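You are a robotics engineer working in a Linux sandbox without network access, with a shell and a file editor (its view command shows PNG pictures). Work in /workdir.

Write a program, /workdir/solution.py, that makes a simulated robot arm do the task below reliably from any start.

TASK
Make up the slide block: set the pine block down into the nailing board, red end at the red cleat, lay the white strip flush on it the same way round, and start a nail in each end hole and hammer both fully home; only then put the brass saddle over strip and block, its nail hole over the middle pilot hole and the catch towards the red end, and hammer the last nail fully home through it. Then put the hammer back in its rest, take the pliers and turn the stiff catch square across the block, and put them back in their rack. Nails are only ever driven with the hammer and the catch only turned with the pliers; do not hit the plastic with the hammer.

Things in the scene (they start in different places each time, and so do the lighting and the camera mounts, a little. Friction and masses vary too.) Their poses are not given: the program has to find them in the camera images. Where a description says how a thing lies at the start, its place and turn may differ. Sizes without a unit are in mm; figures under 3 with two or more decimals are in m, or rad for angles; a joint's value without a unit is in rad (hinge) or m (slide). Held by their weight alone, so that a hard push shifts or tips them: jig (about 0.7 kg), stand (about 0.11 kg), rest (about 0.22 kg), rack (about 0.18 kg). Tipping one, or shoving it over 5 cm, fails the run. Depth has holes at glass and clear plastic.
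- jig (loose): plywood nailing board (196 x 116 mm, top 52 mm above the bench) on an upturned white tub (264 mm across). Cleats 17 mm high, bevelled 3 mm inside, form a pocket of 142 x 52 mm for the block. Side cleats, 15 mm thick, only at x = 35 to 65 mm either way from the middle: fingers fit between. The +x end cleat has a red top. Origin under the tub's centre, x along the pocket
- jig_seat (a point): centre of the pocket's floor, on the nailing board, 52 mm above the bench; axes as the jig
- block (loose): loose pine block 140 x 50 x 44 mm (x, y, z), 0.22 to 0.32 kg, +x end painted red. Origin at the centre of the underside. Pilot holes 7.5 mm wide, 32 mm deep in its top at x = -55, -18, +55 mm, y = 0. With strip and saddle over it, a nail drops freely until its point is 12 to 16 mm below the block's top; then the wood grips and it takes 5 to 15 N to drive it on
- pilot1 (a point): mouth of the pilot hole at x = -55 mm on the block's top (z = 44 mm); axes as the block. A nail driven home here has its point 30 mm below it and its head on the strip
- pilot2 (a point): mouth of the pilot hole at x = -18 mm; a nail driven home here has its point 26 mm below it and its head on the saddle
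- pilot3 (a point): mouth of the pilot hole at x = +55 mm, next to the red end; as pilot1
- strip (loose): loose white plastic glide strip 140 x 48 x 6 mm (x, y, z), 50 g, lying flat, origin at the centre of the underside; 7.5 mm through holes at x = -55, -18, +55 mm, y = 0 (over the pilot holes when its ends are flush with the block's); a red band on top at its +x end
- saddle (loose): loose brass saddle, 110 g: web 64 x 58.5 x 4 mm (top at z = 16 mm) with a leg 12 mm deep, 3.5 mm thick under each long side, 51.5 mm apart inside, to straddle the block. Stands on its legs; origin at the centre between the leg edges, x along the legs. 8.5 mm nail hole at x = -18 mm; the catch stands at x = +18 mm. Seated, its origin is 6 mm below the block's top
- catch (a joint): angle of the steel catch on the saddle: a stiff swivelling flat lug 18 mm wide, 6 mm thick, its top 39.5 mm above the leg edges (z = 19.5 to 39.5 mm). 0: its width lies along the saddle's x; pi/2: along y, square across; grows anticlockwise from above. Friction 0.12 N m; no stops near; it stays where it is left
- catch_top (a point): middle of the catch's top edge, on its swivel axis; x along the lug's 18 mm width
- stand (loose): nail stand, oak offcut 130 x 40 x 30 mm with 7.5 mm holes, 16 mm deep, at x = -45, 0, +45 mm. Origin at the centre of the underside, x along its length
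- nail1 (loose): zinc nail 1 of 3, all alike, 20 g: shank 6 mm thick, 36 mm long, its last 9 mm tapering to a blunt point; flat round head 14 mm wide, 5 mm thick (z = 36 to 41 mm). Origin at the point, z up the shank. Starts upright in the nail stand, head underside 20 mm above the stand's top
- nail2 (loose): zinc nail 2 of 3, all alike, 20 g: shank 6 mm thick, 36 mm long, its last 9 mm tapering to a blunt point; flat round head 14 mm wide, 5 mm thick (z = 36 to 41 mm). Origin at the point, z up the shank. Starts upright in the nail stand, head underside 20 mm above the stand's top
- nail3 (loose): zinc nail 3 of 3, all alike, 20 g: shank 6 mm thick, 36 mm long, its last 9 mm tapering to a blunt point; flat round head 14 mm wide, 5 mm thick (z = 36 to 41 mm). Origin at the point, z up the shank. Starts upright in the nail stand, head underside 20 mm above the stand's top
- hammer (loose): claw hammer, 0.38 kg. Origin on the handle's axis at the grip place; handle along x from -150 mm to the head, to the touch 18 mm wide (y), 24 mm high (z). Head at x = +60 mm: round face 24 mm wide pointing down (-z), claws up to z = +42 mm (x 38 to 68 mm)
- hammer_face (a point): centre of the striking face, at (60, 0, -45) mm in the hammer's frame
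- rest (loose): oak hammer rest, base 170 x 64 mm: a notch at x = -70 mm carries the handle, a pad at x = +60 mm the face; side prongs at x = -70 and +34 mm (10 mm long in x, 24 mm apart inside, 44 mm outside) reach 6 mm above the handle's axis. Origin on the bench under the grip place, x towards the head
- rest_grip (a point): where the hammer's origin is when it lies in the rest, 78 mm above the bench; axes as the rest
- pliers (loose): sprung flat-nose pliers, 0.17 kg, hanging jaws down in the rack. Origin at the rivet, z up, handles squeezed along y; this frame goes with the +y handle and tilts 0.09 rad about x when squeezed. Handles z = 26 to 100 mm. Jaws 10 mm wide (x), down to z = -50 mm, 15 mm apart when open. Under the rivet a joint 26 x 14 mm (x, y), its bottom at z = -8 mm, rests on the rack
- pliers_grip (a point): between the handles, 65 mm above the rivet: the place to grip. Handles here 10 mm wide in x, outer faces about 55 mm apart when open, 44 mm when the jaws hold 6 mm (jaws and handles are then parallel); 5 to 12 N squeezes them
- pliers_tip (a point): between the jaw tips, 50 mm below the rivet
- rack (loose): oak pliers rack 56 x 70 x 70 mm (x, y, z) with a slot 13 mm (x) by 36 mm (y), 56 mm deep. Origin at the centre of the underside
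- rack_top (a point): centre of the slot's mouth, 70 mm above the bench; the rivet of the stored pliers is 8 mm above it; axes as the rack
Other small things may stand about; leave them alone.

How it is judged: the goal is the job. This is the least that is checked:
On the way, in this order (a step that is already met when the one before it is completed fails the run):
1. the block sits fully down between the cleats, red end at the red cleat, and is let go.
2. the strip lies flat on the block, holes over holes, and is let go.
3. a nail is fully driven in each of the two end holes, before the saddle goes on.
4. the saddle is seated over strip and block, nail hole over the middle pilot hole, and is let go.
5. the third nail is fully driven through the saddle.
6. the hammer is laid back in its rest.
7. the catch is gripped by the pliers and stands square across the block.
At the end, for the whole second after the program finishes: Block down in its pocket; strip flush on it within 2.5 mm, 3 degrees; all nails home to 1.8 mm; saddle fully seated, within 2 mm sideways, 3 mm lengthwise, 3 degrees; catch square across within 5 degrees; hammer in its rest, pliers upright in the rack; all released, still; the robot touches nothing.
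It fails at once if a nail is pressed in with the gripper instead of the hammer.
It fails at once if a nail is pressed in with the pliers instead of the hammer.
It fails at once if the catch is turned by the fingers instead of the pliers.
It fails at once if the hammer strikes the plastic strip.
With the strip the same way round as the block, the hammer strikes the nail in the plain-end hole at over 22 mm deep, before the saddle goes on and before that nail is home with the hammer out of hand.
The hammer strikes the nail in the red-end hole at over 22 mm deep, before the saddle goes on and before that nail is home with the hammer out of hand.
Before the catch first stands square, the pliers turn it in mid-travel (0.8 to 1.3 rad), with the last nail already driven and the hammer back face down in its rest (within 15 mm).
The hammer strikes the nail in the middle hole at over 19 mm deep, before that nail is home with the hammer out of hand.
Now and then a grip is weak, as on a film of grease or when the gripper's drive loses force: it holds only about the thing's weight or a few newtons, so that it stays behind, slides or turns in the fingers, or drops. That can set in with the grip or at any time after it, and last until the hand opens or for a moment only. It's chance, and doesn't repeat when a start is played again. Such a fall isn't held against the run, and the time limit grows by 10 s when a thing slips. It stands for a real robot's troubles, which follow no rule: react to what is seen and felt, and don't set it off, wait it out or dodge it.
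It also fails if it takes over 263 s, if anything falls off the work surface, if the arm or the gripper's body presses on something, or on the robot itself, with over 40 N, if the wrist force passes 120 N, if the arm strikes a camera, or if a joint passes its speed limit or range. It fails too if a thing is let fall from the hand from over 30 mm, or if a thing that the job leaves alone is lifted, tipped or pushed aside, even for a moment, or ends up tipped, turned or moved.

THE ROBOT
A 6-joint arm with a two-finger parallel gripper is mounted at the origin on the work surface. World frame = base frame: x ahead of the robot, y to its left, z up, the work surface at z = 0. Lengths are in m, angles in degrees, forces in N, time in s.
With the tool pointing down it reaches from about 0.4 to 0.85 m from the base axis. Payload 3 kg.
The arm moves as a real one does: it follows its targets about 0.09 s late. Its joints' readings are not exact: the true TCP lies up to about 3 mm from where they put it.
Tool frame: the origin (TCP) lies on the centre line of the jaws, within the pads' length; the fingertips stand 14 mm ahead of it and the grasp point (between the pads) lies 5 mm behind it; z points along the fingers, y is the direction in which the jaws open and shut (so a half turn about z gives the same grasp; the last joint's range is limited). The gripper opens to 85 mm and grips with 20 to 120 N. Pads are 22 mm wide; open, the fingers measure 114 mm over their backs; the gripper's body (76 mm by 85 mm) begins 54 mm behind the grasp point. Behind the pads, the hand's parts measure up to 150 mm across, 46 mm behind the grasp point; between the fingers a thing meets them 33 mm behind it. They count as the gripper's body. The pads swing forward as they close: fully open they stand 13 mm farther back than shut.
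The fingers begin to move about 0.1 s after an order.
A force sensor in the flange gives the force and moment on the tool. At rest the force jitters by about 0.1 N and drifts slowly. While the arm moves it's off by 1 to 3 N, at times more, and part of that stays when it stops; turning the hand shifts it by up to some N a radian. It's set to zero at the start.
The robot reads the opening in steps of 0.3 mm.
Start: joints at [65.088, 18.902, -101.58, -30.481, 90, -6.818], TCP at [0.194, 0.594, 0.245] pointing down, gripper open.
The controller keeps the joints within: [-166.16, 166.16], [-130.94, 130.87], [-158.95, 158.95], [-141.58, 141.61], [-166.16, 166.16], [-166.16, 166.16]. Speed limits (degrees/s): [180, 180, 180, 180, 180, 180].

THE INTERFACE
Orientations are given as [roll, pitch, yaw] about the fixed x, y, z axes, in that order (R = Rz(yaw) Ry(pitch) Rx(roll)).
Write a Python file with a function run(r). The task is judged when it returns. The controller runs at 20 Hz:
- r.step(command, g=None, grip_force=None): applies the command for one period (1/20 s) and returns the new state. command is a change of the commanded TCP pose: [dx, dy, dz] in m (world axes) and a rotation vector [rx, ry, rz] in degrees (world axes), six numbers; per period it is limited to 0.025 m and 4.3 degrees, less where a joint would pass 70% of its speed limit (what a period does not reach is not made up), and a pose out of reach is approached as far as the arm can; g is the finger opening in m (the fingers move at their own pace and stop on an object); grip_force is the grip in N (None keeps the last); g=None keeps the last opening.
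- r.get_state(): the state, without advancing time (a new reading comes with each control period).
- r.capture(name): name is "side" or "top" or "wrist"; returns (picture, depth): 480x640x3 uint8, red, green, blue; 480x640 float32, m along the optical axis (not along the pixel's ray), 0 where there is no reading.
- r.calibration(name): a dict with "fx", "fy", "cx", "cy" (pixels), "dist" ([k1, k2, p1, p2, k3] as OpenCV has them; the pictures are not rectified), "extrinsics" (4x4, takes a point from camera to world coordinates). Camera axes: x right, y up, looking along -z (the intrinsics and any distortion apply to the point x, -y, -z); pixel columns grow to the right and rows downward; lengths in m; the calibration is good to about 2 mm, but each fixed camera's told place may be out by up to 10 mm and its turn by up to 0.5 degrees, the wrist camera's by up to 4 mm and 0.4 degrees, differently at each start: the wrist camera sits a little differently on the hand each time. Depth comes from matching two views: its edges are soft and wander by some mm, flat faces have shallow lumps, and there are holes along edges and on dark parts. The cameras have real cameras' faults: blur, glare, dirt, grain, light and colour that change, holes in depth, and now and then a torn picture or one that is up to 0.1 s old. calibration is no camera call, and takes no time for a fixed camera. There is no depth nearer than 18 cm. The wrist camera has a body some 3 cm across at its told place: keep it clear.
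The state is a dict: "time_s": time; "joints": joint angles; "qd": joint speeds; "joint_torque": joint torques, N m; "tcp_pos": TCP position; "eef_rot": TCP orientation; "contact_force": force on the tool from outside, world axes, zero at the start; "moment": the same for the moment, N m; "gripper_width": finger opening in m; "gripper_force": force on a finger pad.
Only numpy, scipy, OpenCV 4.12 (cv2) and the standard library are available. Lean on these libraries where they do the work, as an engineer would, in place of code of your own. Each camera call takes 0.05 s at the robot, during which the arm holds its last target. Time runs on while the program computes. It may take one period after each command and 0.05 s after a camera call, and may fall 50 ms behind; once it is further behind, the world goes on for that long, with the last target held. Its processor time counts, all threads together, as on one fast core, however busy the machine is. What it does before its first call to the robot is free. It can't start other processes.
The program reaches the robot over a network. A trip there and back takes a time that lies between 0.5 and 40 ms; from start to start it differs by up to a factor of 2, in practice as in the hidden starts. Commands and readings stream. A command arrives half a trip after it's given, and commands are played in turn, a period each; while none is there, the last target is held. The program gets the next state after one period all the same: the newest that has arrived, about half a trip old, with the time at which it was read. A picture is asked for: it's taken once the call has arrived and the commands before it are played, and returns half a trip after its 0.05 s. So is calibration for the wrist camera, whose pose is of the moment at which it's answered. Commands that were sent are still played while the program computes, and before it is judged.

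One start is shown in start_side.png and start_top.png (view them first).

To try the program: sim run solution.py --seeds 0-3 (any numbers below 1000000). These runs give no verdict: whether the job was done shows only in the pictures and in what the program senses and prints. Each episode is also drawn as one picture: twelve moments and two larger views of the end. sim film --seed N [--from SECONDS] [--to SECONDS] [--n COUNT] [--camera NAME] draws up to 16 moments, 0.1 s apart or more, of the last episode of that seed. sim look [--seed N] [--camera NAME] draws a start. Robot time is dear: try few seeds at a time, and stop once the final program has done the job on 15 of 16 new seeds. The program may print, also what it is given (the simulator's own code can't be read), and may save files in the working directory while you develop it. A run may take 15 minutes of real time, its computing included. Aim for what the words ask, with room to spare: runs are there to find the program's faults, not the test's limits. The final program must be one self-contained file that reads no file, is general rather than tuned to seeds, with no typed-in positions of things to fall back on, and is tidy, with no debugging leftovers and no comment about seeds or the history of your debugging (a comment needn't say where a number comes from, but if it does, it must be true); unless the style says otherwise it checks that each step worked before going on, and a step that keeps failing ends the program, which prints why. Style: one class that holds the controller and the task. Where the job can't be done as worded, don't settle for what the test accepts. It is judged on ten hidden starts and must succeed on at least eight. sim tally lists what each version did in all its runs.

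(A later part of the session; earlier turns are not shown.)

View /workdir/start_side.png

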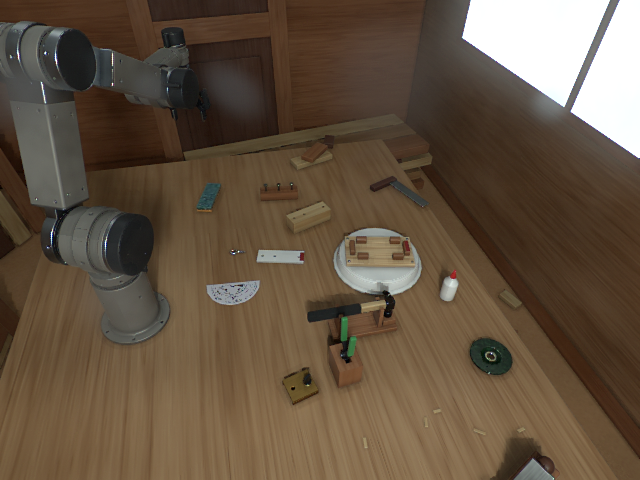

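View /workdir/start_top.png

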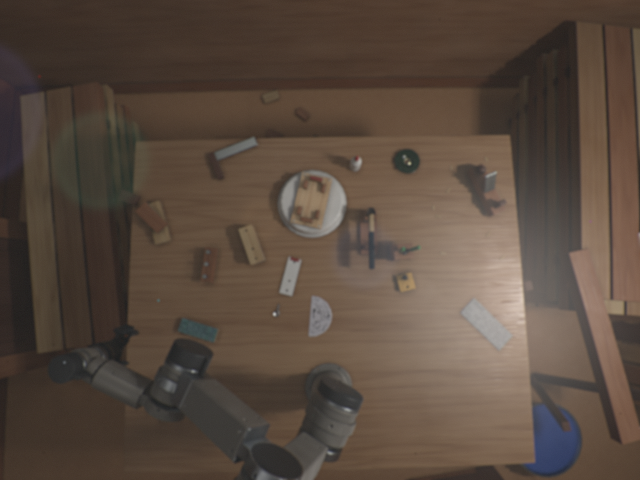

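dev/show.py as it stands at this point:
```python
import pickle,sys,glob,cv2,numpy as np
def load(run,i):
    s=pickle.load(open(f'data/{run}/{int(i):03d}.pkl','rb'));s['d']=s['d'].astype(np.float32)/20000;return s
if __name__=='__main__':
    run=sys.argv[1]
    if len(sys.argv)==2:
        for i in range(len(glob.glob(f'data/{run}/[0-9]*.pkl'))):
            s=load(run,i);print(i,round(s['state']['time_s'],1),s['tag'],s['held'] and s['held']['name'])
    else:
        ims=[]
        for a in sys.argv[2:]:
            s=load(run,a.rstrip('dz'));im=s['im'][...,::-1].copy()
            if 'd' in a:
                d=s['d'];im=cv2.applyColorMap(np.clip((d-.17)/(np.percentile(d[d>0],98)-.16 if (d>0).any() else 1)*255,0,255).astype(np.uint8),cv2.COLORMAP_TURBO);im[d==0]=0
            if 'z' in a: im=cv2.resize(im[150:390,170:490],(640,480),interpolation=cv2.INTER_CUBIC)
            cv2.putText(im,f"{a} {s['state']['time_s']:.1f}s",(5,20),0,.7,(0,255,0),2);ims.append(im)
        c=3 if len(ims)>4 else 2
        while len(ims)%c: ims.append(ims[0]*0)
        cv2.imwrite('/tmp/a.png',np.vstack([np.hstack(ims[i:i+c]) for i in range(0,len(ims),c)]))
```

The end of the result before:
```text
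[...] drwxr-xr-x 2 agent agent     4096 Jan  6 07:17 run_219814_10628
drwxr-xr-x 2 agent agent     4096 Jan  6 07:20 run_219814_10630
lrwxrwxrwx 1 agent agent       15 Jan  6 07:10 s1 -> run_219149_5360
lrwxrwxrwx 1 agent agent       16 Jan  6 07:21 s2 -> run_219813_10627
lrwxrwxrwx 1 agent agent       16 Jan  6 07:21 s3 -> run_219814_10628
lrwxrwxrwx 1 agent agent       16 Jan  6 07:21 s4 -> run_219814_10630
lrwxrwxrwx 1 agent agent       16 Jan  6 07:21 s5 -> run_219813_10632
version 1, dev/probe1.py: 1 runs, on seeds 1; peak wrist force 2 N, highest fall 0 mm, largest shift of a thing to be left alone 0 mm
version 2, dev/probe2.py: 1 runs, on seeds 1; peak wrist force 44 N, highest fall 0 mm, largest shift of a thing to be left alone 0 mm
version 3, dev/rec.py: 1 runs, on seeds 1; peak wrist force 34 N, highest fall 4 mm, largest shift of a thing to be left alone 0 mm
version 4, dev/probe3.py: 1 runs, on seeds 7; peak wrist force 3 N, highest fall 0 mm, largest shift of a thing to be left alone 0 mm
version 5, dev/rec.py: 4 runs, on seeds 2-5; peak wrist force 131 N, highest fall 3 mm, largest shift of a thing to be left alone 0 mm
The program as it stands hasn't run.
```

```bash
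cd /workdir && sed -n 1300,1480p solution.py
```

```bash
cd /workdir && python3 dev/show.py s2 && python3 dev/show.py s2 26z 27z 28z 29z 30z 31z
```

View /tmp/a.png

```text

    def return_hammer(self):
        held, seat = self.held, raised(self.poses['rest'], 78)
        if not held.slipped:
            self.insert(seat, 21, 6, ((0, 0), (0, 2.5), (0, -2.5)), slack=4)
            return self.release()
        # It may hang head down: set the rim of its face on the pad, then let it turn level in a light grip.
        over = seat @ THINGS['hammer'].grip
        if norm(self.target[:2, 3] - over[:2, 3]) > 15 or self.target[2, 3] > over[2, 3] + 20:
            held.outline = np.vstack([apply(frame(z=-8, pitch=pitch), held.outline) for pitch in (-10, 20, 42)])
            self.lift(30)
            self.travel(raised(over, 62))
            held.pose = self.hammer_from_side()
            pitch, pivot, rim = offset(np.eye(4), held.pose)[4], inv(held.pose)[:3, 3], frame(70, 0, -45)
            held.outline = THINGS['hammer'].shape.skin[:400]

            def hand_at(angle):
                return frame(*apply(seat @ frame(-2) @ rim @ frame(pitch=angle) @ inv(rim), pivot), direction(seat[:, 0]))

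            pitch = max(pitch, 0)
            self.move(at_height(hand_at(pitch), self.target[2, 3]))
            self.move(raised(hand_at(pitch), 14), speed=120)
            self.settle()
            self.feel([(raised(hand_at(pitch), -3), 15)], 2.5)
            self.grip_force = 20.0
            self.wait(0.2)
            self.feel([(hand_at(angle), 30) for angle in np.linspace(pitch, 0, 6)], 25.0)
            held.pose = inv(self.hand) @ seat
        else:
            self.grip_force = 20.0
            self.feel([(over, 25)], 15.0)
        self.release()

    def pliers_stand(self):
        """Measures the rack; returns whether the pliers stand upright in it."""
        view = self.look_at(self.poses['rack'], 225, 60)
        rack, share = self.measure(view, 'rack', self.poses['rack'], (10, 5, 3))
        if share < 0.4:
            raise Mishap('cannot make out the rack')
        self.poses['rack'], stored = rack, raised(rack, 78)
        pose, share = self.track(view.points[view.height > 75], THINGS['pliers'].shape, stored, (0, 1, 2, 3, 4))
        change = offset(stored, pose)
        self.say(f'  pliers in rack {share:.2f} {change.round(1)}')
        if share < 0.6 or abs(change[2]) > 4 or abs(change[:2]).max() > 9 or abs(change[3:]).max() > 9:
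            self.astray.add('pliers')
            return False
        self.poses['pliers'] = pose
        self.astray.discard('pliers')
        return True

    def rack_pliers(self):
        """Makes sure that the pliers stand in their rack, fetching them from wherever they have fallen."""
        fetched = False
        for _ in range(3):
            if self.pliers_stand():
                return fetched
            self.search('pliers')
            stored, fetched = raised(self.poses['rack'], 78), True
            self.return_pliers(self.salvage('pliers', [(stored @ frame(yaw=turn), 0) for turn in (0, 180)]))
        raise Mishap('the pliers do not stand in their rack')

    def return_pliers(self, stored=None):
        if stored is None:
            stored = raised(self.poses['rack'], 78)
            stored = stored if self.held.usual else stored @ frame(yaw=180 * ((self.hand @ self.held.pose)[:2, 0] @ stored[:2, 0] < 0))
        self.opening = THINGS['pliers'].width - 14
        self.insert(stored, 46, 9, [(x, 0) for x in (0, -2, 2, -4, 4, -6, 6, -8, 8)], 3.0, 4)
        self.release()

    def catch_angle(self):
        """Looks straight down on the catch; also measures the saddle afresh."""
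        saddle = self.poses['saddle']
        if self.held:
            self.travel(frame(*apply(saddle, (18, 0, 0))[:2], self.target[2, 3], direction(self.target[:, 0])) @ frame(-65))
            view = self.look()
        else:
            view = self.look_at(saddle @ frame(18), 112, 65)
        measured, share = self.measure(view, 'saddle', saddle)
        if share > 0.55:
            saddle = self.poses['saddle'] = measured
        lug = apply(inv(saddle), view.points[abs(view.height - saddle[2, 3] - 39) < 3])
        lug = lug[norm(lug[:, :2] - (18, 0), axis=1) < 13, :2]
        if len(lug) < 60:
            raise Mishap('cannot see the catch')
        angle = direction(np.linalg.eigh(np.cov(lug.T))[1][:, 1])
        pose, share = self.fit_edges(view, saddle @ frame(18, yaw=angle), rectangle(18, 6, 39.5, step=0.5), (2.5, 2))
        self.say(f'  catch {angle:.1f} {direction((inv(saddle) @ pose)[:, 0]):.1f} {share:.2f} {len(lug)}')
        if share > 0.5:
            angle = direction((inv(saddle) @ pose)[:, 0])
        return (angle + 45) % 180 - 45

    def twist(self, angle):
        """Grips the catch, which stands at this angle, with the pliers and turns it square."""
        pliers, held = THINGS['pliers'], self.held
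        swivel = self.poses['saddle'] @ frame(18, 0, 73)
        self.swing_over(raised(self.holding(swivel @ frame(yaw=angle)), 19))
        self.check_grip()
        start = self.holding(swivel @ frame(yaw=angle))
        self.move(raised(start, 19), speed=200)
        self.fingers(54)
        self.settle(0.5)
        if (self.feel([(start, 25)]) or 0) > 8:
            self.fingers(pliers.width - 14)
            self.lift(10)
            raise Mishap('the pliers do not go over the catch')
        self.fingers(pliers.width - 14, 50)
        self.say(f'  pliers on the catch {self.width:.1f}')
        if self.width > pliers.width + 2.5:
            end = 90 + 2.2 * np.sign(90 - angle)  # the pliers wind up a little in the fingers
            self.follow(lambda u: self.holding(swivel @ frame(yaw=angle + (end - angle) * u)))
            self.wait(0.3)
        for _ in range(3):
            down = self.target
            self.fingers(54)
            self.lift(19, speed=80)
            self.wait(0.1)
            self.fingers(pliers.width - 14, pliers.force)
            if self.width < pliers.width + 2.5:
                return
            # The jaws still hold the catch, so the pliers stayed behind: take a fresh grip where they stand.
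            self.say('the pliers have slid down in the fingers')
            self.fingers(held.opening - 8)
            self.move(raised(down, -3), speed=80)
            self.fingers(pliers.width - 14)
        raise Mishap('the pliers do not come off the catch')

    def turn_catch(self):
        if 'pliers' in self.astray and self.rack_pliers():
            self.review()
        angle = self.catch_angle()
        if abs(angle - 90) > 3:
            self.rack_pliers()
            self.grasp('pliers', self.poses['pliers'] @ THINGS['pliers'].grip, THINGS['pliers'].width)
            self.lift(48, speed=120)
            for _ in range(3):
                self.twist(angle)
                angle = self.catch_angle()
                if abs(angle - 90) <= 3:
                    break
            else:
                raise Mishap('the catch does not turn square')
            self.return_pliers()
        self.rack_pliers()

    def attempt(self, what, step, *arguments):
        """Tries a step until it works; returns False if it keeps failing."""
        for _ in range(TRIES):
            try:
                if self.held:
                    self.put_aside()
                step(*arguments)
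                self.say(f'{what}: done')
                return True
            except Mishap as mishap:
                self.say(f'{what}: {mishap}')
        self.say(f'giving up: {what} has failed {TRIES} times')
        return False

    def run(self):
        steps = (('finding the things', self.survey),
                 ('calibrating', self.calibrate),
                 ('setting the block', self.place_block),
                 ('laying the strip', self.place_strip),
                 ('starting the red end nail', self.start_nail, 'nail 1'),
                 ('starting the plain end nail', self.start_nail, 'nail 2'),
                 ('hammering the end nails', self.hammer_nails, 'nail 1', 'nail 2'),
                 ('seating the saddle', self.place_saddle),
                 ('starting the middle nail', self.start_nail, 'nail 3'),
                 ('hammering the middle nail', self.hammer_nails, 'nail 3'),
                 ('turning the catch', self.turn_catch))
        if all(self.attempt(*step) for step in steps):
            self.say('the slide block is made up')


def run(r):
    SlideBlockMaker(r).run()
```

```text
0 1.7 survey/look None
1 3.3 survey/look None
2 5.1 survey/look None
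3 6.6 survey/look None
4 9.0 calibrate/look None
5 11.8 calibrate/look None
6 13.8 calibrate/look None
7 13.8 calibrate/look None
8 18.2 place_block/refresh/look_at/look None
9 19.8 place_block/refresh/look_at/look None
10 23.0 place_block/grasp/look block
11 26.0 place_block/put/check_grip/look block
12 29.8 place_block/refresh/look_at/look None
13 31.9 place_strip/refresh/look_at/look None
14 34.2 place_strip/grasp/look strip
15 36.6 place_strip/put/check_grip/look strip
16 39.4 place_strip/refresh/look_at/look None
17 41.9 start_nail/refresh/look_at/look None
18 44.0 start_nail/grasp/look nail
19 46.9 start_nail/put/check_grip/look nail
20 51.8 start_nail/look_at/look None
21 54.2 start_nail/refresh/look_at/look None
22 56.3 start_nail/grasp/look nail
23 59.2 start_nail/put/check_grip/look nail
24 64.1 start_nail/look_at/look None
25 65.9 take_hammer/look_at/look None
26 68.5 take_hammer/grasp/look hammer
27 71.1 drive/check_grip/look hammer
28 74.8 drive/look hammer
29 76.2 drive/check_grip/look hammer
30 79.9 drive/look hammer
31 82.2 return_hammer/put/check_grip/look hammer
32 85.3 return_hammer/look_at/look None
33 86.9 place_saddle/look_at/look None
34 89.3 place_saddle/refresh/look_at/look None
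35 91.6 place_saddle/grasp/look saddle
36 94.6 place_saddle/put/check_grip/look saddle
37 99.5 place_saddle/refresh/look_at/look None
38 101.6 start_nail/refresh/look_at/look None
39 103.6 start_nail/grasp/look nail
40 107.5 start_nail/put/check_grip/look nail
41 112.7 start_nail/look_at/look None
42 114.5 take_hammer/look_at/look None
43 117.1 take_hammer/grasp/look hammer
44 119.7 drive/check_grip/look hammer
45 124.9 drive/look hammer
46 127.2 return_hammer/put/check_grip/look hammer
47 130.9 return_hammer/look_at/look None
48 132.6 turn_catch/catch_angle/look_at/look None
49 135.0 turn_catch/refresh/look_at/look None
50 137.3 turn_catch/grasp/look pliers
51 140.4 turn_catch/check_grip/look pliers
52 140.9 turn_catch/check_grip/look pliers
53 142.3 turn_catch/check_grip/look pliers
54 145.7 turn_catch/check_grip/look pliers
55 146.9 turn_catch/check_grip/look pliers
56 150.1 turn_catch/put/check_grip/look pliers
57 155.2 turn_catch/refresh/look_at/look None
58 157.2 turn_catch/catch_angle/look_at/look None
```

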